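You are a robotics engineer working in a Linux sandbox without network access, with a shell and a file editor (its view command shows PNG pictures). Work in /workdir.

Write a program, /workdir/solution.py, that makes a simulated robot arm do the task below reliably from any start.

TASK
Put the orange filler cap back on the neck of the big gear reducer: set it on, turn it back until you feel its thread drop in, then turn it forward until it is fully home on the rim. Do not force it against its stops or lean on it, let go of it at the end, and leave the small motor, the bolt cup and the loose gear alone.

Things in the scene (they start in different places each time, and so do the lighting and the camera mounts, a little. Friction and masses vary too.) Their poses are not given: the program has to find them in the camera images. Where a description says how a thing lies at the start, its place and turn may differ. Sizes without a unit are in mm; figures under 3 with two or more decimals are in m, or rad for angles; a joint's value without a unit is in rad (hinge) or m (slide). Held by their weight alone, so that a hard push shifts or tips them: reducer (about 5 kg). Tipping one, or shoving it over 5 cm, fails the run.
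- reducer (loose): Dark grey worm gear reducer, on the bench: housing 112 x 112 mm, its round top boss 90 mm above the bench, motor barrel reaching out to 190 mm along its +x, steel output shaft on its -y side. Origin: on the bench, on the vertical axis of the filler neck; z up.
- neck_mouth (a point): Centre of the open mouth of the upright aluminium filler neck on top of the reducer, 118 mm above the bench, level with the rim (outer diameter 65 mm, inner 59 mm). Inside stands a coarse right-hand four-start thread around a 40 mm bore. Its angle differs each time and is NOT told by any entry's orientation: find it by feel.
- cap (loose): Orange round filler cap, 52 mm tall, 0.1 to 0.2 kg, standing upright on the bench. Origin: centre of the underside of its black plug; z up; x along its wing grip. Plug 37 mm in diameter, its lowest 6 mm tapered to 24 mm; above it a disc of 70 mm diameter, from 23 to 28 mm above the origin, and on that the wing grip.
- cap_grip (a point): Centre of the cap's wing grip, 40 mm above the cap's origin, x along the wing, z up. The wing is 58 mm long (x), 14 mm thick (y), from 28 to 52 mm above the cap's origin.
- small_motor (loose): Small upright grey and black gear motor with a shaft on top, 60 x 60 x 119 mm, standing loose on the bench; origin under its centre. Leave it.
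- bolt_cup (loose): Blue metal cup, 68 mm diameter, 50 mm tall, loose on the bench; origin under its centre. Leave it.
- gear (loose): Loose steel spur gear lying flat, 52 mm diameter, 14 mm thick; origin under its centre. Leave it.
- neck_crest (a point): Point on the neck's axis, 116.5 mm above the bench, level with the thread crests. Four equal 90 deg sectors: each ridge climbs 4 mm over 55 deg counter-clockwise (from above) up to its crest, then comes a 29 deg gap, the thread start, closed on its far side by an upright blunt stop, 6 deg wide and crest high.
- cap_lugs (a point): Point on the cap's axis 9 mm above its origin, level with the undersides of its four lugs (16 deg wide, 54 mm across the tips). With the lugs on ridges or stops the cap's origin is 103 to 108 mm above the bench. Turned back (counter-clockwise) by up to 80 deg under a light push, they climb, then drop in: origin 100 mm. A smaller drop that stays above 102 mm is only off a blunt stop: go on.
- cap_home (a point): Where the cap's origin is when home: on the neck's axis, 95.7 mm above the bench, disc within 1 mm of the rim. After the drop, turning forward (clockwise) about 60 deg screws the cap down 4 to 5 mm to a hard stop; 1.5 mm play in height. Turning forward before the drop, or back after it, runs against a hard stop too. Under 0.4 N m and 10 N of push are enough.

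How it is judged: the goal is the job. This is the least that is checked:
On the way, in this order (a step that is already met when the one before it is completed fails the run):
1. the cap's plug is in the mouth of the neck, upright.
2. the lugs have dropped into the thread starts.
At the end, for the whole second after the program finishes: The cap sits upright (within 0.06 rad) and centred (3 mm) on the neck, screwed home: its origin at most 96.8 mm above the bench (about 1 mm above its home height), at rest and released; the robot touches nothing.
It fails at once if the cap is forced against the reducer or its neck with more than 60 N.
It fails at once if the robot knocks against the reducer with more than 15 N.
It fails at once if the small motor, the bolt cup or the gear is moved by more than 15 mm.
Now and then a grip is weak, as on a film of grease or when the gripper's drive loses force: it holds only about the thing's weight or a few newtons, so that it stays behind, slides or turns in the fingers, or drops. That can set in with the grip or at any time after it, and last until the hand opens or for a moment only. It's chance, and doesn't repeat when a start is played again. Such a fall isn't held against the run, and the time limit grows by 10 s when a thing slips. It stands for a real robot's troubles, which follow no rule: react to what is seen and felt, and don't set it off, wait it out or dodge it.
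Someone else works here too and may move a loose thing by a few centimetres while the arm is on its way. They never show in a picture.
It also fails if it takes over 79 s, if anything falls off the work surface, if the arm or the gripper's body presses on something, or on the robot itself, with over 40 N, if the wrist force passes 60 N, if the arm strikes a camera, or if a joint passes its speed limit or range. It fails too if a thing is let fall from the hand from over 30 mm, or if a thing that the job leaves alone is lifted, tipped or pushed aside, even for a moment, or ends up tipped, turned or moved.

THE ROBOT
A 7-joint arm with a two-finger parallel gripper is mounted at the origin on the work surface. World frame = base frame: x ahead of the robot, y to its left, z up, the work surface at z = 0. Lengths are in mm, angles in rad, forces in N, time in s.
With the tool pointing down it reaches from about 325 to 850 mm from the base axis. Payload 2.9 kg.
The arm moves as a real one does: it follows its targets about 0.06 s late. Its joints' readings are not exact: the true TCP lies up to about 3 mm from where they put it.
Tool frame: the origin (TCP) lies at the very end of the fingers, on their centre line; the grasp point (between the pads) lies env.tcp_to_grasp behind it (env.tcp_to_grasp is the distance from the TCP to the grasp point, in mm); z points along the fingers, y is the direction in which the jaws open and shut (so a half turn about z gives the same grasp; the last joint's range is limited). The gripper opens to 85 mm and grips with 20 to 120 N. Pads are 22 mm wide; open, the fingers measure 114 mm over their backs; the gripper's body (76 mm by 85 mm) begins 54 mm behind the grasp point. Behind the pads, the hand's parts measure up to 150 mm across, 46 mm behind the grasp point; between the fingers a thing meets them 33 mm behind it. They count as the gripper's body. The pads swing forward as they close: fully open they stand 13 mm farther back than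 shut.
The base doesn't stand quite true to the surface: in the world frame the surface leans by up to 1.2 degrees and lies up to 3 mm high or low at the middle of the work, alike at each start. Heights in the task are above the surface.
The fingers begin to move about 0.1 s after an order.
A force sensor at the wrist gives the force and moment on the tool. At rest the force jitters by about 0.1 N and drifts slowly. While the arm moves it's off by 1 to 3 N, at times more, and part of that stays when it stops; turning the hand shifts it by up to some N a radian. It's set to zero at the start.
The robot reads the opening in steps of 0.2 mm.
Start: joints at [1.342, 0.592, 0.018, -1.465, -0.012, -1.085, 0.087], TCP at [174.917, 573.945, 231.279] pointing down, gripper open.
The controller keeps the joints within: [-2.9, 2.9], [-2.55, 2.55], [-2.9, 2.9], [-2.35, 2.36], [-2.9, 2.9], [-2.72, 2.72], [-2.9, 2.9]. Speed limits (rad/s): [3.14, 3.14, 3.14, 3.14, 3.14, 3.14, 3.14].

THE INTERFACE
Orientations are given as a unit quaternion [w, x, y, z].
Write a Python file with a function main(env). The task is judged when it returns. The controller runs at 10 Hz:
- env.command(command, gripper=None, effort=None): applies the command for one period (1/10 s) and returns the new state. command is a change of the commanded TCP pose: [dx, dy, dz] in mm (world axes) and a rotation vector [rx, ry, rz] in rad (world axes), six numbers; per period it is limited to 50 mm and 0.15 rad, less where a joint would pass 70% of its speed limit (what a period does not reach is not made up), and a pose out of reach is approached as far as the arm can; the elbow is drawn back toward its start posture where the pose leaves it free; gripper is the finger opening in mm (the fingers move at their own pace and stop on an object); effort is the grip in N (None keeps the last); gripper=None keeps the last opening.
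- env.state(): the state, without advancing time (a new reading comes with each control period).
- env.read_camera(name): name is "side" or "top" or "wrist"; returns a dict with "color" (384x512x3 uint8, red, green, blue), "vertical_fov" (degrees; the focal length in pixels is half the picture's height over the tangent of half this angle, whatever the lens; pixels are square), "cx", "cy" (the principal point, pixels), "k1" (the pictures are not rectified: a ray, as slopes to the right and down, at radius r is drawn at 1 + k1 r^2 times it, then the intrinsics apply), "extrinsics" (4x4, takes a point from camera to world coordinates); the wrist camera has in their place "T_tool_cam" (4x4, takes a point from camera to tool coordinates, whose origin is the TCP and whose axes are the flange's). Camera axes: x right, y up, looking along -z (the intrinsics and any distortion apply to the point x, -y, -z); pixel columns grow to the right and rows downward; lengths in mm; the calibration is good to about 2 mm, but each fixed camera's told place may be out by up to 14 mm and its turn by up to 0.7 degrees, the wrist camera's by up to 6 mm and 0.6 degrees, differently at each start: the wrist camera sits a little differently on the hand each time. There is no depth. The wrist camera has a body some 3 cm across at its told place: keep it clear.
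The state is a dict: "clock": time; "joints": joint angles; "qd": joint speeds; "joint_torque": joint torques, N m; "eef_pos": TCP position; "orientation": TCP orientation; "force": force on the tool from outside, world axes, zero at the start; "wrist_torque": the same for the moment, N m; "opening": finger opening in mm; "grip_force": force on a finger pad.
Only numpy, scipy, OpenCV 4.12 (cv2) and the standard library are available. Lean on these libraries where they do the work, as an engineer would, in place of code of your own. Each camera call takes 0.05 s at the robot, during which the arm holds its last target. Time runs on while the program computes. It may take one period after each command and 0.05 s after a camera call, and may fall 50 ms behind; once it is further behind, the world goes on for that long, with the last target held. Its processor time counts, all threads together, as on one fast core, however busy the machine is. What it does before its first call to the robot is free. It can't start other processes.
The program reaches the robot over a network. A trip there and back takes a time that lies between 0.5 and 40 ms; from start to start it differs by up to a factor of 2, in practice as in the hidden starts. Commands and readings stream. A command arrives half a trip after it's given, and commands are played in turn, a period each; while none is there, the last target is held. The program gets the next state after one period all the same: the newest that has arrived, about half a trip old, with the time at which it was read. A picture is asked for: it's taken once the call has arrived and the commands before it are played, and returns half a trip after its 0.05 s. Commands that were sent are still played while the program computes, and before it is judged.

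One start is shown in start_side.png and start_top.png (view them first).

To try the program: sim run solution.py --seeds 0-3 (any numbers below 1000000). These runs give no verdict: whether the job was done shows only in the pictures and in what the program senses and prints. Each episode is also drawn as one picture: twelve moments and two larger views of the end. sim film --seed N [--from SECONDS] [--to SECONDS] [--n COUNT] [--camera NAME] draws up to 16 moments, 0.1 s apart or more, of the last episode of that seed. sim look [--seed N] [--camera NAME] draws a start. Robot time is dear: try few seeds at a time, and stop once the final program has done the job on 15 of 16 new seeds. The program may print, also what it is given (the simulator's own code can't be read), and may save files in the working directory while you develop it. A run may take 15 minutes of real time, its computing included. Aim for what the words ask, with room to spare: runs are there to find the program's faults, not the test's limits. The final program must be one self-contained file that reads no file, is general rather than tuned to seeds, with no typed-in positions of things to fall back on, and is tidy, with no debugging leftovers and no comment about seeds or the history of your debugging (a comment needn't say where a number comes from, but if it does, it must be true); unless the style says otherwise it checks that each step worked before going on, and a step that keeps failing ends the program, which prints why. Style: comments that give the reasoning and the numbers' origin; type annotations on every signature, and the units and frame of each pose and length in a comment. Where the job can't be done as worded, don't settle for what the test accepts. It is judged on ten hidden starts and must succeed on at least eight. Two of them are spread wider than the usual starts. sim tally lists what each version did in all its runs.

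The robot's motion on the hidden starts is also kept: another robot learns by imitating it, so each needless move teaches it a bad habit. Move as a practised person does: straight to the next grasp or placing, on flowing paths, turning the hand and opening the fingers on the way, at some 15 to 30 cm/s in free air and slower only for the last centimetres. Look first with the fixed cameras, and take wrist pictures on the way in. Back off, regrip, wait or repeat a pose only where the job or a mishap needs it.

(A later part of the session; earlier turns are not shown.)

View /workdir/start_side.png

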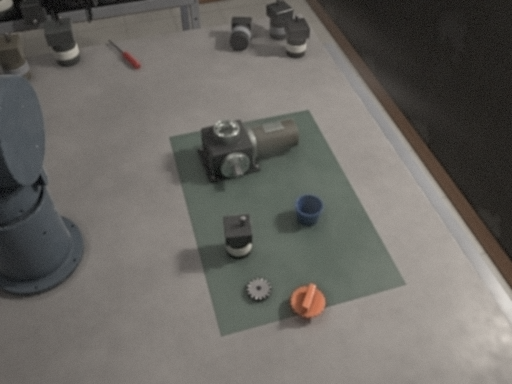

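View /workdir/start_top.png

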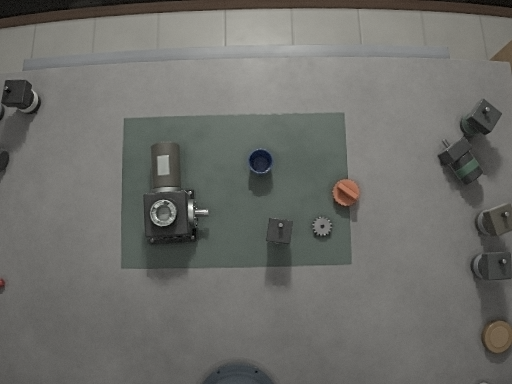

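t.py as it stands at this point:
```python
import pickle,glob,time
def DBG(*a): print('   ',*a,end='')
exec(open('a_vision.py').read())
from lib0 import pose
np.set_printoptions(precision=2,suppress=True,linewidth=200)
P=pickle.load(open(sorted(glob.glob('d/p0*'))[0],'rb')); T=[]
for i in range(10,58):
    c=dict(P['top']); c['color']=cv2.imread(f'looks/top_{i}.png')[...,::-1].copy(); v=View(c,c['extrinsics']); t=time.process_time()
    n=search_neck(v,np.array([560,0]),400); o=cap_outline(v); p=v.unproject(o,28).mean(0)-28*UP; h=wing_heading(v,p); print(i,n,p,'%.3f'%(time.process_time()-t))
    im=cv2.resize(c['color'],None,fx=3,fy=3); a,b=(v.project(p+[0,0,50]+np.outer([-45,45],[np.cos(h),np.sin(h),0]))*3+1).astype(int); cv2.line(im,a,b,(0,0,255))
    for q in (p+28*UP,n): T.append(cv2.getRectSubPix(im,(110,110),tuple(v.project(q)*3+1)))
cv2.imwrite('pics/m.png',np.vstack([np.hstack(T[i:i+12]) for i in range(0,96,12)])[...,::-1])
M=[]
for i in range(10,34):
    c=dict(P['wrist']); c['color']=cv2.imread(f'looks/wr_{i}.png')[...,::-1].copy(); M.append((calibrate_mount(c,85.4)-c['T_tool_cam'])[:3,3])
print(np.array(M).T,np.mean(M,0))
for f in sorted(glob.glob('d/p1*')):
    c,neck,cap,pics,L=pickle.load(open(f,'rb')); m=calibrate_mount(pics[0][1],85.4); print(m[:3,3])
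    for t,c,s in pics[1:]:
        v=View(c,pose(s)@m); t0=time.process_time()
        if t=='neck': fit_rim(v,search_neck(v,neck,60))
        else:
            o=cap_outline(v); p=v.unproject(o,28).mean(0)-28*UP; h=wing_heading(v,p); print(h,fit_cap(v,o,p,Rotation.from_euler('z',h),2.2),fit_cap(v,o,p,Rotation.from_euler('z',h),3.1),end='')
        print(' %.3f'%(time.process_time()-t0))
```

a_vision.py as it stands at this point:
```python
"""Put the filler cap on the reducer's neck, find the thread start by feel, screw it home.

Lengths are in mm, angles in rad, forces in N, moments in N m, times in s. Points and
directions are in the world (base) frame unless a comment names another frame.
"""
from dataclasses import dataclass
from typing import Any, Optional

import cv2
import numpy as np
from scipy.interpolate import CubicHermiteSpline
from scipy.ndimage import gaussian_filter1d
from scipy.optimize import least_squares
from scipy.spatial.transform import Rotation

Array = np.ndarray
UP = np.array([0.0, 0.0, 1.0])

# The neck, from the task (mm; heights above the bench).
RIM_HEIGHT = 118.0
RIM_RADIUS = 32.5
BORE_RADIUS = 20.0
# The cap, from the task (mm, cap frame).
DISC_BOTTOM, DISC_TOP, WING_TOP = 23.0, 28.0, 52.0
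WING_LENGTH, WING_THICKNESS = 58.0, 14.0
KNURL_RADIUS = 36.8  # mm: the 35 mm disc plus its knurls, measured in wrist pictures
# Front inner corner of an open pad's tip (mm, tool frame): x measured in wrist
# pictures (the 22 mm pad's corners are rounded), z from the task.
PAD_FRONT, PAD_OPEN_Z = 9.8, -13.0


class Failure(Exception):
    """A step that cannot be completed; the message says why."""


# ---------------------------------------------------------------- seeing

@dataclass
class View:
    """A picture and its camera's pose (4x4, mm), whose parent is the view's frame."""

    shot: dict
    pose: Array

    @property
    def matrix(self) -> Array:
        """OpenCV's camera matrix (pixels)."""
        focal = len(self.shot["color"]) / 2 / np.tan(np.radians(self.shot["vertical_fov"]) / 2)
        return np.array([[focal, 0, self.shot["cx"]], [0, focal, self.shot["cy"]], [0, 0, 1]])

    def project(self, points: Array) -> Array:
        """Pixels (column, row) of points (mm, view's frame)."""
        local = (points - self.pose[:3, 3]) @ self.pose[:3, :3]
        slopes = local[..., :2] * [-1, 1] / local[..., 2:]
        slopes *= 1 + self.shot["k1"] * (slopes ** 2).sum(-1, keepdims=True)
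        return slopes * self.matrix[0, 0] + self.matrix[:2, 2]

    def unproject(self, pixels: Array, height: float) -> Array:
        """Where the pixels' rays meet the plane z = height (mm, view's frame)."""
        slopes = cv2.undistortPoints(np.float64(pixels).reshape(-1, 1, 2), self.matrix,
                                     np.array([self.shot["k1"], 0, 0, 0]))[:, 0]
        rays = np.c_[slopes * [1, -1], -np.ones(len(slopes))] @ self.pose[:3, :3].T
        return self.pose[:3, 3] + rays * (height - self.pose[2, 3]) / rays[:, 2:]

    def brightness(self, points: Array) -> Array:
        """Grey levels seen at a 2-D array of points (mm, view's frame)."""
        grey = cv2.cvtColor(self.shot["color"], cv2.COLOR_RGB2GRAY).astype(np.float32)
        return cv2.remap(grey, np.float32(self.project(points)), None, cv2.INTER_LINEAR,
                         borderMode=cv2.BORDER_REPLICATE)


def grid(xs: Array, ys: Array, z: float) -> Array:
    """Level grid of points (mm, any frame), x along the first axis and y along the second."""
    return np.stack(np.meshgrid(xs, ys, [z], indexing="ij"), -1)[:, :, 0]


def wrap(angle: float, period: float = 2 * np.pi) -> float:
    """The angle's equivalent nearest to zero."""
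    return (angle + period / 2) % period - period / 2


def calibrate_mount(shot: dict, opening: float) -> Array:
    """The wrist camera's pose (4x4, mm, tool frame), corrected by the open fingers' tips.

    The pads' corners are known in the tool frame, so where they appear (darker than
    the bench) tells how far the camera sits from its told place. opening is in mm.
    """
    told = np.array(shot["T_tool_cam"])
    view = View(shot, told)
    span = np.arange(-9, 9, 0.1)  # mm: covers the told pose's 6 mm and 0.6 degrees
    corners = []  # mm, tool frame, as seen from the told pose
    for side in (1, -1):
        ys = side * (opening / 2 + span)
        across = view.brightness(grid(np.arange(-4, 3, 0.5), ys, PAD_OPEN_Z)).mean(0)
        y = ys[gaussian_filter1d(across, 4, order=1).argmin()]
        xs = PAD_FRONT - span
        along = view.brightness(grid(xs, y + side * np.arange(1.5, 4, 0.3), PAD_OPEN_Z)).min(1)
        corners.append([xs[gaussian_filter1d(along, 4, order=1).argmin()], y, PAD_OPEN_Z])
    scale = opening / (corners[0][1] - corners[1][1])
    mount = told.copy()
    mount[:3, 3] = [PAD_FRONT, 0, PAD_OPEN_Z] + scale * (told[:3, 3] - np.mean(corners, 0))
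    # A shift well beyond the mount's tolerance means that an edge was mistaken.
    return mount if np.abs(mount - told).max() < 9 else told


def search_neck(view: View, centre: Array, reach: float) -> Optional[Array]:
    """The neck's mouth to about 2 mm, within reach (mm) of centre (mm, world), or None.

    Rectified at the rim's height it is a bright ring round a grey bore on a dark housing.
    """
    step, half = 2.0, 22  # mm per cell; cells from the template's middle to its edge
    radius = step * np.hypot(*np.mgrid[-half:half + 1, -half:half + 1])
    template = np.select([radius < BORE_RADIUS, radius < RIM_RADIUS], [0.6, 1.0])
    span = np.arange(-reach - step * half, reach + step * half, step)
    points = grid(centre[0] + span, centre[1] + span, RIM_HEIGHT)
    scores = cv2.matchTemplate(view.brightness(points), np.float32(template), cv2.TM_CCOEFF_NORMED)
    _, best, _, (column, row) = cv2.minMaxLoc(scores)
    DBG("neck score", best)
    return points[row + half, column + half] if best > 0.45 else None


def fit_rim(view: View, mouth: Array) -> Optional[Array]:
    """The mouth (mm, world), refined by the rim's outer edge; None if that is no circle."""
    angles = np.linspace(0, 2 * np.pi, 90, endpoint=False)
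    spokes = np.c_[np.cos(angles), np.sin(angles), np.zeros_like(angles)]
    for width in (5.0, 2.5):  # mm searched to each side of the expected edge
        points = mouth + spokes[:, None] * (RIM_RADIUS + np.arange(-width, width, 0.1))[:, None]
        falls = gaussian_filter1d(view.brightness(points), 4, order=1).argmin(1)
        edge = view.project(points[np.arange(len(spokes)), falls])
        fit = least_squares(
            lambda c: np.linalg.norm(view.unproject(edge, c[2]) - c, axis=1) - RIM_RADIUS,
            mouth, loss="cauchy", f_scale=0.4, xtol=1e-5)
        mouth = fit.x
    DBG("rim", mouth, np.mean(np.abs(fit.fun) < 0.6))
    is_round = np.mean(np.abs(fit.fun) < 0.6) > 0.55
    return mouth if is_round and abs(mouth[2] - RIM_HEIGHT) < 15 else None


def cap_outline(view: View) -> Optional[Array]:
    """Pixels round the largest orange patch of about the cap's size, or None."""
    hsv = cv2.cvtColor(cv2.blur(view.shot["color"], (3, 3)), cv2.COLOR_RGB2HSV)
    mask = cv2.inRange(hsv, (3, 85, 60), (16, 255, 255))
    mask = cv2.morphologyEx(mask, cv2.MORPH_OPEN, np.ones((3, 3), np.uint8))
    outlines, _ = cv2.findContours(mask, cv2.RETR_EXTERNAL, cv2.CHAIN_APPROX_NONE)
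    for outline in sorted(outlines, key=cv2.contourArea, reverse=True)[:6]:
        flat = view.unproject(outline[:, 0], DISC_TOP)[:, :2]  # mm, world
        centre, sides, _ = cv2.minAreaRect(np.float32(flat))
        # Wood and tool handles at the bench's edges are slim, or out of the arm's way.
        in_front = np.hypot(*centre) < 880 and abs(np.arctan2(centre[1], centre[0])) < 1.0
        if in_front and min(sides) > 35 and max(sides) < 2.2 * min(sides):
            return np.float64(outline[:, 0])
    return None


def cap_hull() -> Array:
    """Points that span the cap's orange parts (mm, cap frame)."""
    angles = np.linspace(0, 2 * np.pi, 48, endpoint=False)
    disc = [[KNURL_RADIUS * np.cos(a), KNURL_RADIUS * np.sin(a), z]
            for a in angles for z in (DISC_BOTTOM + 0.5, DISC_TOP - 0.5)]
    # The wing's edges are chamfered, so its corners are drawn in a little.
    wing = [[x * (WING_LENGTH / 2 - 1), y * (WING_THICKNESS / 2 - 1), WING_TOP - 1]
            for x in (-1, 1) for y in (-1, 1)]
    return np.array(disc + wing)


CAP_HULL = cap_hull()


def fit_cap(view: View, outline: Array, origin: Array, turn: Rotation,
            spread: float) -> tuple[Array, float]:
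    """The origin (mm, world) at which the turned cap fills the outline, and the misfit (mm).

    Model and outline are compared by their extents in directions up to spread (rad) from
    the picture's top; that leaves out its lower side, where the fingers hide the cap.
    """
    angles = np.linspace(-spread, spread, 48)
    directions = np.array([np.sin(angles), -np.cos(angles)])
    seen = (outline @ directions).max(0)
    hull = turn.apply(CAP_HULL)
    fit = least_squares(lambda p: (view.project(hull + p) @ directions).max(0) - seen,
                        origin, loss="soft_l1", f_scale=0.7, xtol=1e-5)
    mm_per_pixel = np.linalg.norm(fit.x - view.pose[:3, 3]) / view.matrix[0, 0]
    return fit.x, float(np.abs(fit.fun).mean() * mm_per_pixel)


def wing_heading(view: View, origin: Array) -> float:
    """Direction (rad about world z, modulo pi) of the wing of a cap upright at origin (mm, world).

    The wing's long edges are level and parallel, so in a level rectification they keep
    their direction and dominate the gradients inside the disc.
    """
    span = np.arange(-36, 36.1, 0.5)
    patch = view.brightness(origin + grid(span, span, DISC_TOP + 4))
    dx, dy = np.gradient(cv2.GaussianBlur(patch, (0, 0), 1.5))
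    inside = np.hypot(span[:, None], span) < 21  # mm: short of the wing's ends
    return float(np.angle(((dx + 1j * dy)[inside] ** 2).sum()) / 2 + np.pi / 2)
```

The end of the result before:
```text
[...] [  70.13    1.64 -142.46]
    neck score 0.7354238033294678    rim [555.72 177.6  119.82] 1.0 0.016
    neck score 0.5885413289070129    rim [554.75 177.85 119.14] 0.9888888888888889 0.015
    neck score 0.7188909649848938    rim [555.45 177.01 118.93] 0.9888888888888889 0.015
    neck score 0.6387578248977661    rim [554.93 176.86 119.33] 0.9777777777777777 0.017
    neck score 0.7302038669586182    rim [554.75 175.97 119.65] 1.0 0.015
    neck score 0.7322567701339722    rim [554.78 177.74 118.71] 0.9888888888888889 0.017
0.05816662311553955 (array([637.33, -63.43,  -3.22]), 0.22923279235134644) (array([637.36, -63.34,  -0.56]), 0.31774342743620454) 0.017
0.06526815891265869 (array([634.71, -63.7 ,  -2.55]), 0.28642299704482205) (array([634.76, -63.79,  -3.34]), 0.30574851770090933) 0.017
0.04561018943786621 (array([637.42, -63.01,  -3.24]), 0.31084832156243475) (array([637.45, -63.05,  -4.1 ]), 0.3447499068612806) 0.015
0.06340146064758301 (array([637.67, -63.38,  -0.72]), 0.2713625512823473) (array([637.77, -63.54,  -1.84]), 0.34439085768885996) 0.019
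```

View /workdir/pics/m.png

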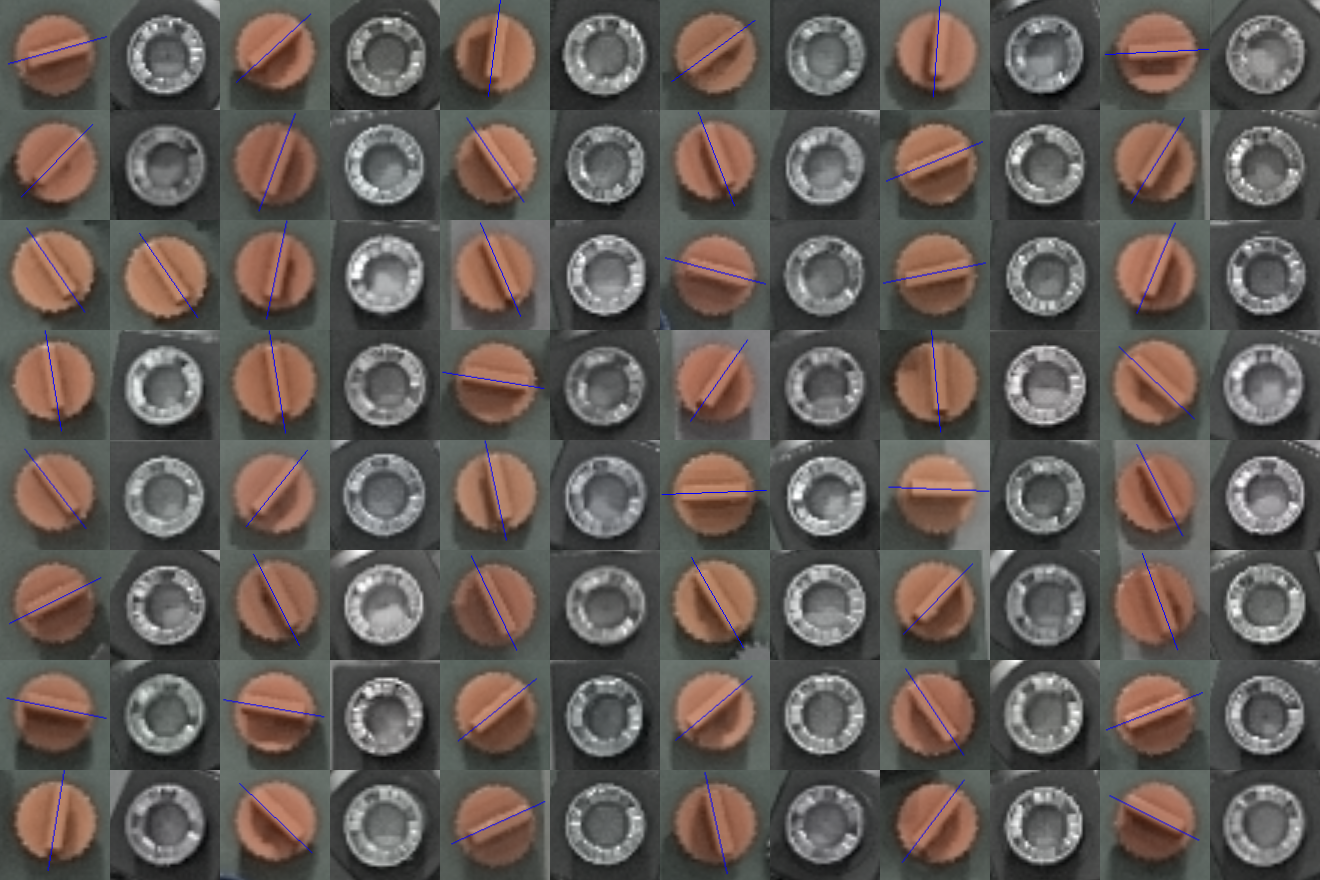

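```bash
cd /workdir; python3 - <<'E'
s=open('a_vision.py').read()
s=s.replace('''    def brightness(self, points: Array) -> Array:
        """Grey levels seen at a 2-D array of points (mm, view's frame)."""
        grey = cv2.cvtColor(self.shot["color"], cv2.COLOR_RGB2GRAY).astype(np.float32)
        return cv2.remap(grey, np.float32(self.project(points)), None, cv2.INTER_LINEAR,
                         borderMode=cv2.BORDER_REPLICATE)
''','''    def colours(self, points: Array) -> Array:
        """Colours seen at a 2-D array of points (mm, view's frame)."""
        return cv2.remap(np.float32(self.shot["color"]), np.float32(self.project(points)), None,
                         cv2.INTER_LINEAR, borderMode=cv2.BORDER_REPLICATE)

    def brightness(self, points: Array) -> Array:
        """Grey levels seen at a 2-D array of points (mm, view's frame)."""
        return cv2.cvtColor(self.colours(points), cv2.COLOR_RGB2GRAY)
''')
s=s.replace('''    scores = cv2.matchTemplate(view.brightness(points),''','''    red, _, blue = cv2.split(view.colours(points))
    whiteness = np.maximum(blue - np.abs(red - blue), 0)  # keeps the bright cap from matching
    scores = cv2.matchTemplate(whiteness,''')
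s=s.replace("    scale = opening / (","    # Blur eats about 0.5 mm into each dark finger.\n    scale = (opening + 1.0) / (")
open('a_vision.py','w').write(s)
E
python3 t.py | head -48 | cut -c16-20 | sort | xargs
cat > b_arm.py <<'E'


# ---------------------------------------------------------------- moving

PERIOD = 0.1
START_TCP = np.array([174.917, 573.945, 231.279])  # mm, world: the robot's given start target
FREE_SPEED, FREE_ACCELERATION, FREE_TURN_RATE = 310.0, 900.0, 1.35  # mm/s, mm/s^2, rad/s


def pointing_down(yaw: float) -> Rotation:
    """Tool orientation (world) with the fingers down and the tool's x at yaw (rad)."""
    return Rotation.from_euler("xz", [np.pi, yaw])


class Arm:
    """Keeps the commanded pose, streams motions and takes wrist pictures."""

    def __init__(self, env: Any) -> None:
        self.env = env
        self.state = env.state()
        self.target = START_TCP.copy()  # commanded TCP (mm, world)
        self.target_turn = pointing_down(self.yaw)  # commanded orientation (world)
        self.velocity = np.zeros(3)  # commanded (mm/s, world)
        self.mount = calibrate_mount(env.read_camera("wrist"), self.state["opening"])

    @property
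    def position(self) -> Array:
        """Measured TCP (mm, world)."""
        return np.array(self.state["eef_pos"])

    @property
    def turn(self) -> Rotation:
        """Measured tool orientation (world)."""
        return Rotation.from_quat(self.state["orientation"], scalar_first=True)

    @property
    def yaw(self) -> float:
        """Measured heading of the tool's x (rad about world z)."""
        x, y, _ = self.turn.as_matrix()[:, 0]
        return float(np.arctan2(y, x))

    def step(self, target: Array, turn: Rotation, opening: Optional[float] = None) -> None:
        """Spend one period going to a TCP pose (mm, world); opening is in mm."""
        spin = (turn * self.target_turn.inv()).as_rotvec()
        self.state = self.env.command(np.r_[target - self.target, spin], opening, GRIP_FORCE)
        self.velocity = (target - self.target) / PERIOD
        self.target, self.target_turn = np.array(target), turn

    def glide(self, goal: Array, turn: Rotation, end_velocity: Array = np.zeros(3),
              opening: Optional[float] = None) -> None:
        """Flow on to a TCP pose (mm, world), passing it at end_velocity (mm/s, world)."""
        first_turn = self.target_turn
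        spin = (turn * first_turn.inv()).as_rotvec()
        for count in range(2, 80):
            times = PERIOD * np.arange(count + 1)
            path = CubicHermiteSpline(times[[0, -1]], [self.target, goal],
                                      [self.velocity, end_velocity])
            if (np.linalg.norm(path(times, 1), axis=1).max() <= FREE_SPEED
                    and np.linalg.norm(path(times, 2), axis=1).max() <= FREE_ACCELERATION
                    and 1.5 * np.linalg.norm(spin) <= FREE_TURN_RATE * times[-1]):
                break
        for time in times[1:]:
            share = time / times[-1]
            eased = share * share * (3 - 2 * share)
            self.step(path(time), Rotation.from_rotvec(eased * spin) * first_turn, opening)
        self.velocity = np.array(end_velocity)

    def look(self) -> View:
        """A wrist picture with the camera's pose (mm, world) when it was exposed."""
        position, turn = self.position, self.turn
        shot = self.env.read_camera("wrist")
        self.state = self.env.state()
        share = 0.25  # measured: the exposure lies about this far between the two readings
        tool = np.eye(4)
        tool[:3, :3] = ((self.turn * turn.inv()) ** share * turn).as_matrix()
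        tool[:3, 3] = position + share * (self.position - position)
        return View(shot, tool @ self.mount)
E
cat > dev_head.py <<'E'
import pickle as _pk, time as _tm, numpy as _np
_np.set_printoptions(precision=2,suppress=True,linewidth=220)
_E=[None]
def DBG(*a): print('[%.2f]'%_E[0].state()['clock'],*[round(float(x),3) if isinstance(x,(float,_np.floating)) else x for x in a])
E
cat > dev_tail.py <<'E'

_main=main
class _Env:
    def __init__(s,e): s.e=e; s.log=[]; s.pics=[]; s.tcp_to_grasp=e.tcp_to_grasp
    def state(s): return s.e.state()
    def command(s,c,gripper=None,effort=None):
        if 'HOOK' in globals(): c,gripper,effort=HOOK(s,c,gripper,effort)
        r=s.e.command(c,gripper,effort); s.log.append((_np.array(c),gripper,r)); return r
    def read_camera(s,n):
        a=s.e.state(); c=s.e.read_camera(n); s.pics.append((n,c,a,s.e.state())); return c
def main(env):
    e=_Env(env); _E[0]=e
    try: _main(e)
    finally:
        f="/workdir/d/r_%d.pkl"%(int(_tm.time()*1000)%10**9); print('log',f); _pk.dump((e.log,e.pics),open(f,"wb"))
E
cat > x1.py <<'E'
GRIP_FORCE=40
def main(env):
    c=env.read_camera('top'); top=View(c,c['extrinsics']); neck=search_neck(top,np.array([560,0]),400)
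    arm=Arm(env)
    cap=top.unproject(cap_outline(top),28).mean(0)-28*UP; h=wing_heading(top,cap)
    yaw=.7+wrap(h-.7,np.pi)
    arm.glide(cap+150*UP,pointing_down(yaw),-130*UP,30)
    for z,v in ((80,-70),(35,0)):
        w=arm.look(); o=cap_outline(w); p=w.unproject(o,28).mean(0)-28*UP; cap,e=fit_cap(w,o,p,Rotation.from_euler('z',yaw),2.0); yaw+=wrap(wing_heading(w,cap)-yaw,np.pi); DBG(cap,e,yaw)
        arm.glide(cap+z*UP,pointing_down(yaw),v*UP)
    def pr(t): 
        s=arm.state; DBG(t,arm.position,arm.position-arm.target,'%.1f %.1f'%(np.degrees(arm.yaw),np.degrees((arm.turn*arm.target_turn.inv()).as_rotvec()[2])),s['force']-F0,s['wrist_torque']-M0,s['opening'],s['grip_force'])
    F0=M0=0
    for i in range(6): arm.step(arm.target,arm.target_turn,0); pr('close')
    def inhand(w):
        p,e=fit_cap(w,cap_outline(w),arm.position-35*UP,Rotation.from_euler('z',arm.yaw),1.8); q=(arm.mount@np.linalg.inv(w.pose)@np.r_[p,1])[:3]; DBG('inhand',q,e); return q
    arm.glide(cap+130*UP,arm.target_turn,200*UP); pr('up')
    d=(neck-cap)*[1,1,0]; d/=np.linalg.norm(d); yaw=.8
    arm.glide(neck-65*d+58*UP,pointing_down(yaw),70*d)
    w=arm.look(); q=inhand(w); neck=fit_rim(w,search_neck(w,neck,60))
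    arm.glide(neck+6*UP-pointing_down(yaw).apply(q),pointing_down(yaw),-10*UP)
    for i in range(3): arm.step(arm.target-UP,arm.target_turn); pr('in')
    F0=arm.state['force']; M0=arm.state['wrist_torque']; o=neck+3*UP
    def st(dz,dy):
        nonlocal o,yaw
        f=arm.state['force']-F0
        o=o+np.r_[np.clip(.08*f[:2],-1,1),dz]; yaw+=dy; R=pointing_down(yaw); arm.step(o-R.apply(q),R)
        pr('h=%.2f'%(arm.position[2]-q[2]-neck[2]+118)); return (arm.state['force']-F0)[2]
    for i in range(40):
        f=st(-2 if i<4 else -1,0)
        if f>3: break
    for i in range(70):
        f=st(np.clip(.12*(f-5),-1,2),.035 if f>1 else 0)
        if abs((arm.state['wrist_torque']-M0)[2])>.3: break
        if f>2 and arm.position[2]-q[2]-neck[2]+118<101.5: break
    inhand(arm.look())
    for i in range(50):
        f=st(np.clip(.12*(f-3),-1,2)-.1,-.035)
        if abs((arm.state['wrist_torque']-M0)[2])>.3 and i>5: break
    inhand(arm.look())
    for i in range(4): arm.step(arm.target,arm.target_turn,35); pr('open')
    arm.glide(arm.target+50*UP,arm.target_turn); w=arm.look(); DBG(fit_cap(w,cap_outline(w),neck-20*UP,Rotation.from_euler('z',arm.yaw),2))
E
cat dev_head.py a_vision.py b_arm.py x1.py dev_tail.py > dev.py; sim run dev.py --seeds 6
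```

```text
0.707 0.711 0.715 0.745 0.746 0.751 0.756 0.762 0.763 0.764 0.769 0.775 0.779 0.782 0.782 0.784 0.786 0.787 0.788 0.788 0.791 0.796 0.796 0.799 0.801 0.802 0.805 0.805 0.806 0.809 0.809 0.812 0.832 0.833 0.834 0.836 0.839 0.840 0.843 0.844 0.847 0.847 0.854 0.854 0.854 0.863 0.866 0.868
seed 6: ran (22.94 s)
  peaks (forces smoothed over 0.04 s; joint_speed as a share of its limit): {'wrist_N': 31.58, 'joint_speed': 0.23}
  printed:
    [0.06] neck score 0.812
    [3.79] [478.45 -83.6   -3.26] 0.211 -0.56
    [4.37] [478.89 -83.71  -1.47] 0.22 -0.562
    [4.97] close [477.84 -82.72  31.4 ] [-1.05  0.99 -2.12] -32.4 -0.2 [ 0.37 -0.67  0.18] [-0.01 -0.    0.04] 29.999 0.0
    [5.07] close [477.38 -83.32  30.95] [-1.52  0.39 -2.58] -32.3 -0.1 [ 0.27 -1.24  0.17] [-0.04  0.    0.04] 19.236 0.0
    [5.17] close [477.39 -83.61  30.8 ] [-1.51  0.1  -2.73] -32.3 -0.1 [ 0.57  0.97 19.51] [ 0.65 -0.22  0.05] 13.282 42.154
    [5.27] close [477.41 -83.61  30.8 ] [-1.48  0.1  -2.73] -32.2 -0.1 [-0.41  0.62 15.16] [0.52 0.02 0.04] 13.282 41.51
    [5.37] close [477.4  -83.61  30.84] [-1.49  0.1  -2.69] -32.3 -0.1 [ 0.04  0.13 10.78] [ 0.33 -0.03  0.04] 13.282 40.792
    [5.47] close [477.4  -83.61  30.83] [-1.49  0.1  -2.7 ] -32.2 -0.1 [ 0.24  0.26 10.91] [ 0.33 -0.03  0.04] 13.282 40.806
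    [6.17] up [474.39 -84.16 113.02] [ -4.51  -0.45 -15.51] -32.5 -0.3 [ 0.02 -1.09 -1.44] [-0.03 -0.    0.04] 13.282 39.093
    [7.83] inhand [ 2.4  -0.61 31.35] 0.229
    [7.83] neck score 0.685
    [7.83] rim [516.25 198.47 119.77] 1.0
    [8.53] in [514.73 197.35 155.48] [-0.29  1.03 -0.65] 46.0 0.2 [ 0.19  0.54 -1.07] [ 0.04 -0.02  0.  ] 13.282 39.092
    [8.63] in [515.77 195.   155.94] [ 0.75 -1.32  0.82] 45.8 -0.0 [ 0.15 -0.58 -1.01] [-0.03 -0.    0.  ] 13.282 39.09
    [8.73] in [516.6  194.4  155.97] [ 1.58 -1.91  1.84] 45.9 0.0 [ 0.49 -0.23 -0.52] [-0.02 -0.02  0.  ] 13.282 39.091
    [8.83] h=121.39 [516.01 195.43 154.51] [ 0.99 -0.88  2.39] 45.8 -0.0 [-0.33  0.24 -0.12] [0.03 0.03 0.  ] 13.282 39.092
    [8.93] h=118.78 [515.62 195.71 151.9 ] [ 0.63 -0.62  1.78] 45.8 -0.0 [-0.38  0.21 -0.66] [0.01 0.01 0.01] 13.282 39.09
    [9.03] h=116.27 [515.16 195.91 149.39] [ 0.19 -0.44  1.27] 45.8 -0.0 [-0.25  0.19 -0.31] [0.02 0.02 0.01] 13.282 39.09
    [9.13] h=114.09 [514.93 196.07 147.21] [-0.02 -0.3   1.09] 45.8 -0.0 [-0.37 -0.03 -0.59] [0.02 0.02 0.01] 13.282 39.09
    [9.23] h=112.23 [514.71 196.13 145.35] [-0.21 -0.24  0.23] 45.8 -0.0 [-0.22 -0.31 -0.65] [0.01 0.01 0.01] 13.282 39.09
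    [9.33] h=111.25 [514.46 196.05 144.37] [-0.43 -0.29  0.25] 45.8 -0.0 [-0.36 -0.25 -0.77] [-0.01  0.05  0.01] 13.282 39.09
    [9.43] h=110.94 [515.38 196.51 144.06] [0.52 0.19 0.94] 45.8 -0.0 [-0.23  0.04 -0.44] [0.01 0.01 0.01] 13.282 39.09
    [9.53] h=109.87 [515.14 196.46 142.99] [0.29 0.14 0.87] 45.8 -0.0 [-0.4  -0.06 -0.01] [-0.    0.02  0.  ] 13.282 39.09
    [9.63] h=108.72 [514.92 196.36 141.84] [0.1  0.04 0.72] 45.8 -0.0 [-0.23  0.12 -0.56] [0.   0.02 0.01] 13.282 39.09
    [9.73] h=107.69 [514.87 196.39 140.81] [0.07 0.06 0.69] 45.8 -0.0 [-0.74  0.24 -0.63] [0.01 0.02 0.01] 13.282 39.09
    [9.83] h=106.65 [514.85 196.31 139.77] [ 0.11 -0.04  0.65] 45.8 -0.0 [-0.34  0.07 -0.47] [-0.    0.02  0.01] 13.282 39.09
    [9.93] h=105.63 [514.74 196.33 138.76] [ 0.03 -0.03  0.63] 45.8 -0.0 [-0.46  0.02 -0.28] [-0.04  0.01  0.01] 13.282 39.088
    [10.03] h=104.69 [514.81 196.25 137.82] [ 0.13 -0.1   0.69] 45.8 -0.0 [ 0.23 -0.17 -0.27] [-0.1  -0.04  0.02] 13.282 39.094
    [10.13] h=103.82 [514.85 196.16 136.95] [ 0.15 -0.18  0.82] 45.8 -0.0 [-1.58 -0.19  6.71] [-0.1   0.16  0.01] 13.282 40.141
    [10.23] h=103.79 [515.08 196.09 136.92] [ 0.43 -0.2   0.59] 46.4 -1.4 [-2.6  -1.01 12.77] [-0.29  0.45 -0.1 ] 13.282 41.021
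    [10.33] h=103.92 [515.27 195.95 137.04] [ 0.76 -0.22 -0.22] 48.1 -1.7 [-1.99 -1.77 13.3 ] [-0.48  0.28 -0.13] 13.282 41.055
    [10.43] h=104.03 [515.41 196.56 137.15] [ 0.98  0.58 -1.11] 50.0 -1.8 [-3.16 -5.14 19.52] [-1.26  0.34 -0.17] 13.282 41.97
    [10.53] h=104.11 [516.08 196.83 137.23] [ 1.83  1.3  -2.77] 52.1 -1.8 [-5.87 -5.27 27.72] [-1.47  0.99 -0.25] 13.282 43.168
    [10.63] h=104.59 [516.68 197.19 137.71] [ 2.81  2.11 -4.29] 54.1 -1.8 [-4.3  -6.52 10.09] [-1.57  0.77 -0.12] 13.282 40.602
    [10.73] h=105.16 [516.53 197.38 138.28] [ 2.92  2.85 -4.33] 56.2 -1.7 [-2.54 -6.22 -2.16] [-1.46  0.54 -0.02] 13.282 38.98
    [10.83] h=105.53 [516.37 197.27 138.65] [ 2.96  3.23 -3.1 ] 57.5 -0.4 [-1.42 -4.41 -1.03] [-0.98  0.28 -0.02] 13.282 39.002
    [10.93] h=105.43 [516.24 197.34 138.55] [ 2.95  3.65 -2.48] 57.8 -0.1 [-1.63 -4.47 -0.48] [-1.05  0.29 -0.02] 13.282 39.088
    [11.03] h=105.30 [516.01 197.3  138.42] [ 2.85  3.97 -1.95] 57.9 0.1 [-0.58 -2.88  0.18] [-0.72  0.01 -0.02] 13.282 39.116
    [11.13] h=104.98 [515.17 196.9  138.11] [ 2.05  3.8  -1.69] 58.1 0.2 [0.06 0.77 1.75] [ 0.11 -0.11 -0.  ] 13.282 39.364
    [11.23] h=104.83 [514.57 194.71 137.95] [ 1.37  1.57 -1.45] 58.7 -1.1 [1.18 0.78 2.29] [ 0.2  -0.2  -0.02] 13.282 39.603
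    [11.33] h=105.66 [513.93 194.58 138.78] [ 0.54  1.41 -0.29] 60.5 -1.4 [ 3.64  4.3  -1.22] [ 0.86 -0.98 -0.03] 13.282 39.042
    [11.43] h=106.35 [514.28 193.89 139.47] [0.6  0.37 1.14] 61.5 -0.4 [ 3.99  4.3  -0.29] [ 1.   -0.99 -0.  ] 13.282 39.053
    [11.53] h=106.33 [514.25 193.88 139.45] [0.26 0.02 1.75] 61.7 -0.2 [ 3.71  4.8  -0.41] [ 1.14 -0.91 -0.03] 13.282 39.158
    [11.63] h=106.30 [514.2  193.93 139.42] [-0.09 -0.32  2.37] 61.8 -0.0 [ 3.65  4.4  -0.25] [ 1.04 -0.95 -0.02] 13.282 39.207
    [11.73] h=106.32 [514.21 193.82 139.44] [-0.37 -0.78  3.02] 61.9 0.0 [ 3.94  6.38 -1.  ] [ 1.39 -0.98 -0.02] 13.282 39.081
    [11.83] h=106.41 [513.94 193.38 139.53] [-0.95 -1.73  3.84] 61.8 -0.1 [ 5.13  5.37 -2.2 ] [ 1.27 -1.28  0.  ] 13.282 38.943
    [11.93] h=106.52 [513.73 193.12 139.65] [-1.58 -2.42  4.81] 61.8 -0.1 [ 4.54  5.   -0.11] [ 1.19 -1.18  0.01] 13.282 39.124
    [12.03] h=105.58 [513.98 193.23 138.7 ] [-1.69 -2.71  4.48] 61.8 -0.1 [2.05 3.99 0.58] [ 0.85 -0.6   0.01] 13.282 39.331
    [12.13] h=104.91 [514.29 193.29 138.03] [-1.54 -2.97  4.34] 61.7 -0.2 [-2.08  1.77 13.31] [ 0.48  0.62 -0.01] 13.282 41.19
    [12.23] h=104.77 [514.91 193.54 137.89] [-0.84 -2.84  3.21] 62.3 -1.5 [-6.52  0.96 28.72] [ 0.17  1.59 -0.16] 13.282 43.468
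    [12.33] h=104.91 [515.36 193.64 138.04] [ 0.04 -2.8   1.35] 64.0 -1.9 [-4.01  1.81 27.28] [ 0.28  1.04 -0.25] 13.282 43.264
    [12.43] h=105.01 [515.48 194.17 138.14] [ 0.4  -2.4  -0.55] 65.9 -2.0 [-4.   -3.36 32.33] [-0.83  0.85 -0.25] 13.282 43.903
    [12.53] h=105.34 [515.85 195.21 138.46] [ 1.   -1.09 -2.22] 68.1 -1.8 [-3.18 -4.23 16.96] [-1.13  0.44 -0.14] 13.282 41.655
    [12.63] h=106.01 [516.21 196.67 139.13] [ 1.53  0.72 -2.99] 70.1 -1.8 [-0.87 -4.82 -0.2 ] [-1.17  0.16 -0.05] 13.282 39.196
    [12.73] h=107.00 [516.37 196.55 140.12] [ 1.76  0.99 -1.38] 71.5 -0.4 [-2.28 -3.09 -1.19] [-0.75  0.38 -0.01] 13.282 39.073
    [12.83] h=107.10 [516.18 196.63 140.22] [ 1.76  1.31 -0.53] 71.7 -0.2 [-1.34 -2.2  -0.16] [-0.58  0.17 -0.  ] 13.282 39.329
    [12.93] h=107.16 [516.16 196.62 140.28] [1.84 1.48 0.15] 71.9 -0.0 [-0.77 -2.71 -1.04] [-0.74  0.08 -0.03] 13.282 39.206
    [13.03] h=107.12 [516.18 196.63 140.24] [1.92 1.7  0.83] 72.0 0.1 [-0.8  -2.63 -1.06] [-0.71  0.05 -0.03] 13.282 39.217
    [13.13] h=107.24 [516.28 195.43 140.36] [2.09 0.72 1.68] 72.1 0.2 [-0.01  1.15 -0.55] [ 0.07  0.03 -0.  ] 13.282 39.243
    [13.23] h=107.32 [515.93 193.05 140.44] [ 1.73 -1.75  2.42] 71.8 -0.1 [-0.42  1.36 -0.69] [0.33 0.08 0.01] 13.282 39.22
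    [13.33] h=107.65 [515.16 193.51 140.77] [ 1.   -1.41  3.44] 71.8 -0.1 [-0.35  0.02 -0.52] [ 0.02  0.02 -0.  ] 13.282 39.201
    [13.43] h=107.38 [514.22 194.   140.5 ] [ 0.09 -0.91  3.83] 71.9 -0.0 [-0.82  0.35 -0.16] [0.02 0.03 0.  ] 13.282 39.202
    [13.53] h=105.67 [513.72 194.05 138.8 ] [-0.34 -0.9   2.74] 71.9 0.0 [ 1.49  1.04 12.91] [ 0.41 -0.4  -0.  ] 13.282 41.255
    [13.63] h=105.53 [513.87 194.03 138.66] [-0.4  -0.99  1.65] 72.5 -1.4 [ 0.45  1.93 25.25] [ 0.62 -0.14 -0.21] 13.282 42.989
    [13.73] h=105.65 [514.1  193.89 138.78] [-0.3  -1.29 -0.22] 74.2 -1.8 [ 2.11  1.03 24.06] [ 0.47 -0.49 -0.23] 13.282 42.831
    [13.83] h=105.74 [514.27 194.41 138.86] [-0.38 -0.86 -2.14] 76.1 -1.8 [ 1.48 -4.08 30.61] [-0.64 -0.52 -0.25] 13.282 43.644
    [13.93] h=105.97 [514.8  194.83 139.09] [-0.05 -0.11 -3.91] 78.2 -1.7 [ 1.9  -3.69 22.46] [-0.69 -0.72 -0.23] 13.282 42.579
    [14.03] h=106.45 [514.11 195.4  139.57] [-0.98  0.75 -5.43] 80.3 -1.6 [ 3.29 -2.51  5.62] [-0.48 -1.08 -0.09] 13.282 40.204
    [14.13] h=107.15 [514.09 195.66 140.28] [-1.35  1.2  -4.8 ] 82.3 -1.6 [ 3.28 -1.81 -1.17] [-0.49 -1.01 -0.03] 13.282 39.217
    [14.23] h=107.32 [514.34 195.69 140.44] [-1.37  1.37 -3.89] 83.7 -0.3 [ 2.65 -1.09 -0.4 ] [-0.32 -0.75 -0.02] 13.282 39.379
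    [14.33] h=107.38 [514.12 195.53 140.5 ] [-1.79  1.3  -3.19] 83.9 -0.0 [ 3.42 -1.22 -1.27] [-0.38 -0.99 -0.02] 13.282 39.226
    [14.43] h=107.39 [514.11 195.47 140.51] [-2.09  1.33 -2.42] 84.1 0.1 [ 3.88 -0.92 -1.09] [-0.33 -1.05 -0.02] 13.282 39.253
    [14.53] h=107.40 [514.12 195.5  140.52] [-2.38  1.44 -1.68] 84.2 0.3 [ 3.7  -1.1  -0.73] [-0.31 -1.04 -0.03] 13.282 39.258
    [14.63] h=107.48 [514.05 194.55 140.6 ] [-2.75  0.58 -0.91] 84.3 0.3 [ 1.83  2.05 -0.84] [ 0.38 -0.58 -0.03] 13.282 39.317
    [14.73] h=108.24 [514.99 193.1  141.37] [-1.95 -1.04  0.55] 84.0 0.1 [-0.06  1.8  -0.44] [ 0.38 -0.15 -0.01] 13.282 39.323
    [14.83] h=109.26 [516.38 192.31 142.38] [-0.56 -1.97  2.22] 83.8 -0.1 [-1.97  3.    0.09] [ 0.66  0.23 -0.01] 13.282 39.481
    [14.93] h=110.08 [517.21 191.77 143.2 ] [ 0.43 -2.74  3.63] 83.7 -0.3 [-2.45  2.02  1.47] [ 0.41  0.41 -0.  ] 13.282 39.683
    [15.03] h=109.86 [517.13 192.18 142.99] [ 0.46 -2.51  3.84] 84.4 -1.5 [-1.78  1.61  2.67] [ 0.28  0.25 -0.01] 13.282 39.8
    [15.13] h=108.83 [516.7  192.27 141.95] [ 0.08 -2.57  3.08] 86.1 -1.8 [-1.53  4.3   0.65] [0.85 0.27 0.01] 13.282 39.61
    [15.23] h=108.24 [516.36 193.36 141.37] [-0.13 -1.82  3.02] 87.4 -0.6 [-0.58  0.5  -0.11] [ 0.04  0.02 -0.01] 13.282 39.434
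    [15.33] h=106.88 [515.84 193.02 140.  ] [-0.6  -2.21  2.26] 87.5 -0.4 [-1.22 -0.09  0.04] [ 0.01  0.05 -0.01] 13.282 39.492
    [15.43] h=106.63 [516.46 193.29 139.75] [ 0.11 -1.93  2.61] 87.7 -0.3 [-4.38 -3.8  23.76] [-1.05  0.84 -0.1 ] 13.282 42.83
    [15.53] h=106.60 [516.57 193.53 139.72] [ 0.49 -1.4   0.58] 88.4 -1.5 [-3.66 -4.62 26.36] [-1.13  0.62 -0.2 ] 13.282 43.25
    [15.63] h=106.70 [516.95 193.73 139.82] [ 1.07 -0.85 -1.32] 90.3 -1.7 [-3.76 -2.56 26.51] [-0.66  0.67 -0.25] 13.282 43.302
    [15.73] h=106.78 [517.59 194.49 139.91] [ 1.94  0.08 -3.23] 92.5 -1.5 [-2.53 -5.94 25.32] [-1.48  0.25 -0.17] 13.282 43.09
    [15.83] h=107.09 [517.68 196.02 140.21] [ 2.15  2.06 -4.93] 94.6 -1.4 [-1.55 -5.04  6.15] [-1.04  0.09 -0.07] 13.282 40.403
    [15.93] h=107.63 [517.39 196.53 140.76] [ 1.9   2.94 -4.52] 96.6 -1.3 [-2.57 -3.63 -1.19] [-0.89  0.34 -0.03] 13.282 39.377
    [16.03] h=107.69 [517.19 196.4  140.81] [ 1.91  3.1  -3.72] 98.0 -0.0 [-0.86 -1.39 -0.37] [-0.38  0.04 -0.01] 13.282 39.44
    [16.13] h=107.87 [516.45 196.4  140.99] [ 1.24  3.21 -2.9 ] 98.2 0.3 [-1.41 -0.59 -0.41] [-0.21  0.06 -0.01] 13.282 39.421
    [16.23] h=108.42 [516.36 196.4  141.54] [ 1.26  3.26 -1.7 ] 98.4 0.4 [-1.04 -0.34 -0.32] [-0.13  0.07 -0.01] 13.282 39.418
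    [16.33] h=109.00 [516.63 194.69 142.13] [ 1.61  1.57 -0.48] 98.3 0.3 [-0.95  0.57 -0.79] [ 0.04  0.03 -0.  ] 13.282 39.433
    [16.43] h=109.16 [516.54 192.53 142.28] [ 1.6  -0.63  0.37] 97.9 -0.1 [-0.38  2.85 -0.97] [ 0.61  0.   -0.01] 13.282 39.378
    [16.53] h=109.44 [516.39 192.14 142.57] [ 1.47 -1.25  1.37] 97.8 -0.2 [ 0.66  3.48 -0.92] [ 0.82 -0.29 -0.  ] 13.282 39.332
    [16.63] h=109.76 [515.59 192.26 142.88] [ 0.63 -1.41  2.4 ] 97.9 -0.1 [-0.19  1.85  1.63] [ 0.41 -0.12  0.  ] 13.282 39.698
    [16.73] h=109.94 [515.11 192.4  143.06] [ 0.07 -1.45  2.98] 98.6 -1.4 [-0.63  1.7   1.3 ] [ 0.27  0.01 -0.01] 13.282 39.676
    [16.83] h=109.92 [515.21 192.36 143.04] [ 0.15 -1.67  3.41] 100.3 -1.7 [-0.7   2.72  1.55] [ 0.49  0.01 -0.02] 13.282 39.756
    [16.93] h=109.22 [514.28 193.65 142.34] [-0.8  -0.63  3.12] 102.2 -1.8 [2.22 1.23 3.15] [ 0.16 -0.73 -0.  ] 13.282 39.906
    [17.03] h=108.78 [514.1 194.8 141.9] [-1.23  0.38  2.9 ] 104.4 -1.6 [ 4.14 -0.7   2.15] [-0.12 -1.16 -0.03] 13.282 39.803
    [17.13] h=108.11 [514.37 194.94 141.23] [-1.37  0.53  2.58] 106.4 -1.6 [5.6  0.85 0.65] [ 0.09 -1.55 -0.05] 13.282 39.61
    [17.20] inhand [ 2.45 -0.24 30.73] 0.277
    [17.30] h=107.80 [514.52 194.9  140.92] [-1.58  0.5   2.65] 107.5 1.5 [ 5.7  -0.33  0.26] [-0.22 -1.63 -0.  ] 13.282 39.542
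    [17.40] h=107.97 [514.48 194.01 141.09] [-2.   -0.33  3.24] 105.8 1.8 [ 7.12  5.38 -1.32] [ 1.08 -1.94 -0.02] 13.282 39.413
    [17.50] h=107.66 [513.98 193.   140.79] [-3.   -1.73  3.56] 103.7 1.7 [6.05 4.81 2.11] [ 0.98 -1.46 -0.01] 13.282 39.953
    [17.60] h=106.78 [514.15 192.95 139.9 ] [-3.23 -2.13  2.88] 101.7 1.7 [3.14 3.04 4.13] [ 0.65 -1.02  0.02] 13.282 40.185
    [17.70] h=106.46 [514.43 193.05 139.58] [-3.12 -2.23  2.53] 99.6 1.6 [0.09 2.15 8.09] [ 0.28 -0.28  0.06] 13.282 40.842
    [17.80] h=106.42 [514.82 193.48 139.54] [-2.65 -1.94  1.98] 97.6 1.6 [-2.18  2.41 12.02] [0.33 0.34 0.08] 13.282 41.35
    [17.90] h=106.82 [514.83 193.45 139.94] [-2.39 -2.13  1.39] 95.5 1.5 [-3.29 -0.94 11.3 ] [-0.22  0.56 -0.07] 13.282 41.275
    [18.00] h=107.24 [515.27 193.65 140.36] [-1.6  -1.83  0.92] 93.5 1.5 [-1.04 -0.01  1.11] [-0.06  0.01 -0.01] 13.282 39.925
    [18.10] h=107.66 [515.57 194.49 140.78] [-1.14 -0.97  1.67] 91.4 1.5 [-0.44  0.05 -0.2 ] [ 0.03  0.02 -0.  ] 13.282 39.663
    [18.20] h=106.96 [515.81 194.82 140.08] [-0.78 -0.62  1.45] 89.3 1.4 [-2.72  0.62  7.91] [ 0.05  0.33 -0.02] 13.282 40.846
    [18.30] h=106.72 [516.42 195.   139.84] [ 0.13 -0.48  0.72] 87.4 1.4 [-3.82  0.29 15.61] [-0.07  0.59  0.03] 13.282 41.903
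    [18.40] h=106.80 [516.17 194.91 139.92] [ 0.28 -0.58 -0.61] 85.3 1.4 [-0.2  -0.21  5.29] [-0.17 -0.08  0.01] 13.282 40.411
    [18.50] h=107.29 [514.96 195.13 140.41] [-0.83 -0.33 -0.3 ] 83.3 1.4 [-1.26  0.43  0.01] [ 0.02  0.07 -0.01] 13.282 39.626
    [18.60] h=107.61 [515.35 195.29 140.74] [-0.25 -0.2   0.48] 81.3 1.3 [-0.19  0.52 -0.69] [ 0.02  0.02 -0.  ] 13.282 39.628
    [18.70] h=106.87 [515.31 195.44 139.99] [-0.19 -0.09  0.28] 79.2 1.3 [-0.4   0.12 -0.33] [0.   0.03 0.01] 13.282 39.631
    [18.80] h=106.38 [515.37 195.45 139.5 ] [-0.02 -0.08  0.29] 77.2 1.3 [-0.9   0.86  3.43] [-0.03  0.06  0.  ] 13.282 40.233
    [18.90] h=106.23 [515.55 195.47 139.35] [ 0.33 -0.14  0.19] 75.2 1.3 [-1.33  0.16  5.03] [-0.09  0.09  0.01] 13.282 40.452
    [19.00] h=106.13 [515.5  195.5  139.25] [ 0.47 -0.12 -0.06] 73.2 1.3 [-1.58 -0.2   3.48] [-0.13  0.12 -0.  ] 13.282 40.256
    [19.10] h=105.99 [515.31 195.63 139.11] [ 0.49  0.02 -0.15] 71.2 1.3 [-1.12 -0.2   1.72] [-0.11  0.12  0.  ] 13.282 39.912
    [19.20] h=105.83 [514.45 195.56 138.95] [-0.19 -0.05 -0.06] 69.2 1.3 [-1.07  0.3   1.2 ] [0.02 0.   0.01] 13.282 39.753
    [19.30] h=105.67 [514.48 195.65 138.79] [0.01 0.01 0.1 ] 67.2 1.3 [-0.55  0.52  2.02] [0.01 0.01 0.01] 13.282 39.936
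    [19.40] h=105.46 [514.46 195.76 138.58] [0.12 0.06 0.11] 65.2 1.3 [-0.73  0.16  3.06] [-0.  0.  0.] 13.282 40.132
    [19.50] h=105.34 [514.54 195.82 138.46] [0.34 0.09 0.08] 63.2 1.3 [-0.63  0.63  3.11] [-0.01 -0.   -0.01] 13.282 40.149
    [19.60] h=105.19 [514.49 195.84 138.32] [0.42 0.04 0.02] 61.2 1.3 [-0.53 -0.3   3.28] [-0.07  0.03  0.01] 13.282 40.119
    [19.70] h=105.03 [514.39 195.84 138.16] [ 0.45  0.03 -0.07] 59.2 1.3 [-0.84 -0.24  2.66] [-0.16  0.07  0.01] 13.282 40.074
    [19.80] h=104.95 [514.17 195.8  138.07] [ 0.38 -0.01 -0.01] 57.2 1.3 [ 0.38 -0.01  0.8 ] [-0.05 -0.08 -0.  ] 13.282 39.957
    [19.90] h=104.76 [513.7  195.94 137.89] [-0.04  0.1   0.16] 55.2 1.3 [-0.67 -0.    2.14] [-0.03  0.01  0.02] 13.282 39.978
    [20.00] h=104.59 [513.83 195.91 137.71] [0.23 0.04 0.19] 53.2 1.3 [-0.44  0.4   4.57] [-0.02  0.01  0.01] 13.282 40.26
    [20.10] h=104.42 [513.86 195.96 137.55] [ 0.36  0.01 -0.06] 51.2 1.3 [-0.45 -0.19  3.75] [-0.04 -0.    0.01] 13.282 40.257
    [20.20] h=104.36 [513.83 196.01 137.48] [ 0.45  0.04 -0.12] 49.2 1.3 [-0.35 -0.84  2.14] [-0.2   0.    0.03] 13.282 40.002
    [20.30] h=104.19 [513.69 195.62 137.31] [ 0.42 -0.32 -0.08] 47.2 1.3 [-0.37 -2.32  1.18] [-0.49  0.05  0.04] 13.282 39.861
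    [20.40] h=103.98 [513.3  195.03 137.1 ] [ 0.13 -0.77  0.03] 45.2 1.3 [ 0.67 -2.2   1.29] [-0.59 -0.26  0.1 ] 13.282 39.863
    [20.50] h=103.88 [513.31 194.99 137.  ] [ 0.16 -0.69  0.23] 43.4 1.6 [-0.36 -1.74  4.61] [-0.45  0.02  0.52] 13.282 40.614
    [20.57] inhand [ 2.37 -0.18 29.85] 0.19
    [20.67] open [513.36 195.72 136.87] [0.21 0.04 0.1 ] 41.8 0.0 [-0.7   0.38  5.37] [0.1  0.09 0.29] 13.282 40.523
    [20.77] open [512.97 195.67 136.4 ] [-0.18 -0.01 -0.37] 41.5 -0.3 [-0.21 -0.01  0.58] [0.   0.03 0.  ] 24.045 0.0
    [20.87] open [512.88 197.73 136.16] [-0.27  2.06 -0.61] 41.6 -0.2 [-0.2  -0.28  1.32] [0.01 0.01 0.01] 34.808 0.0
    [20.97] open [513.11 198.95 135.21] [-0.04  3.28 -1.56] 41.9 0.1 [-0.72  0.69  0.75] [0.03 0.03 0.01] 35.037 0.0
    [21.63] (array([514.82, 197.16, 107.19]), 0.22119703362204457)
    log /workdir/d/r_216160711.pkl
seed 6 drawn, picture: /workdir/pics/film_6_6.png
1 run
```

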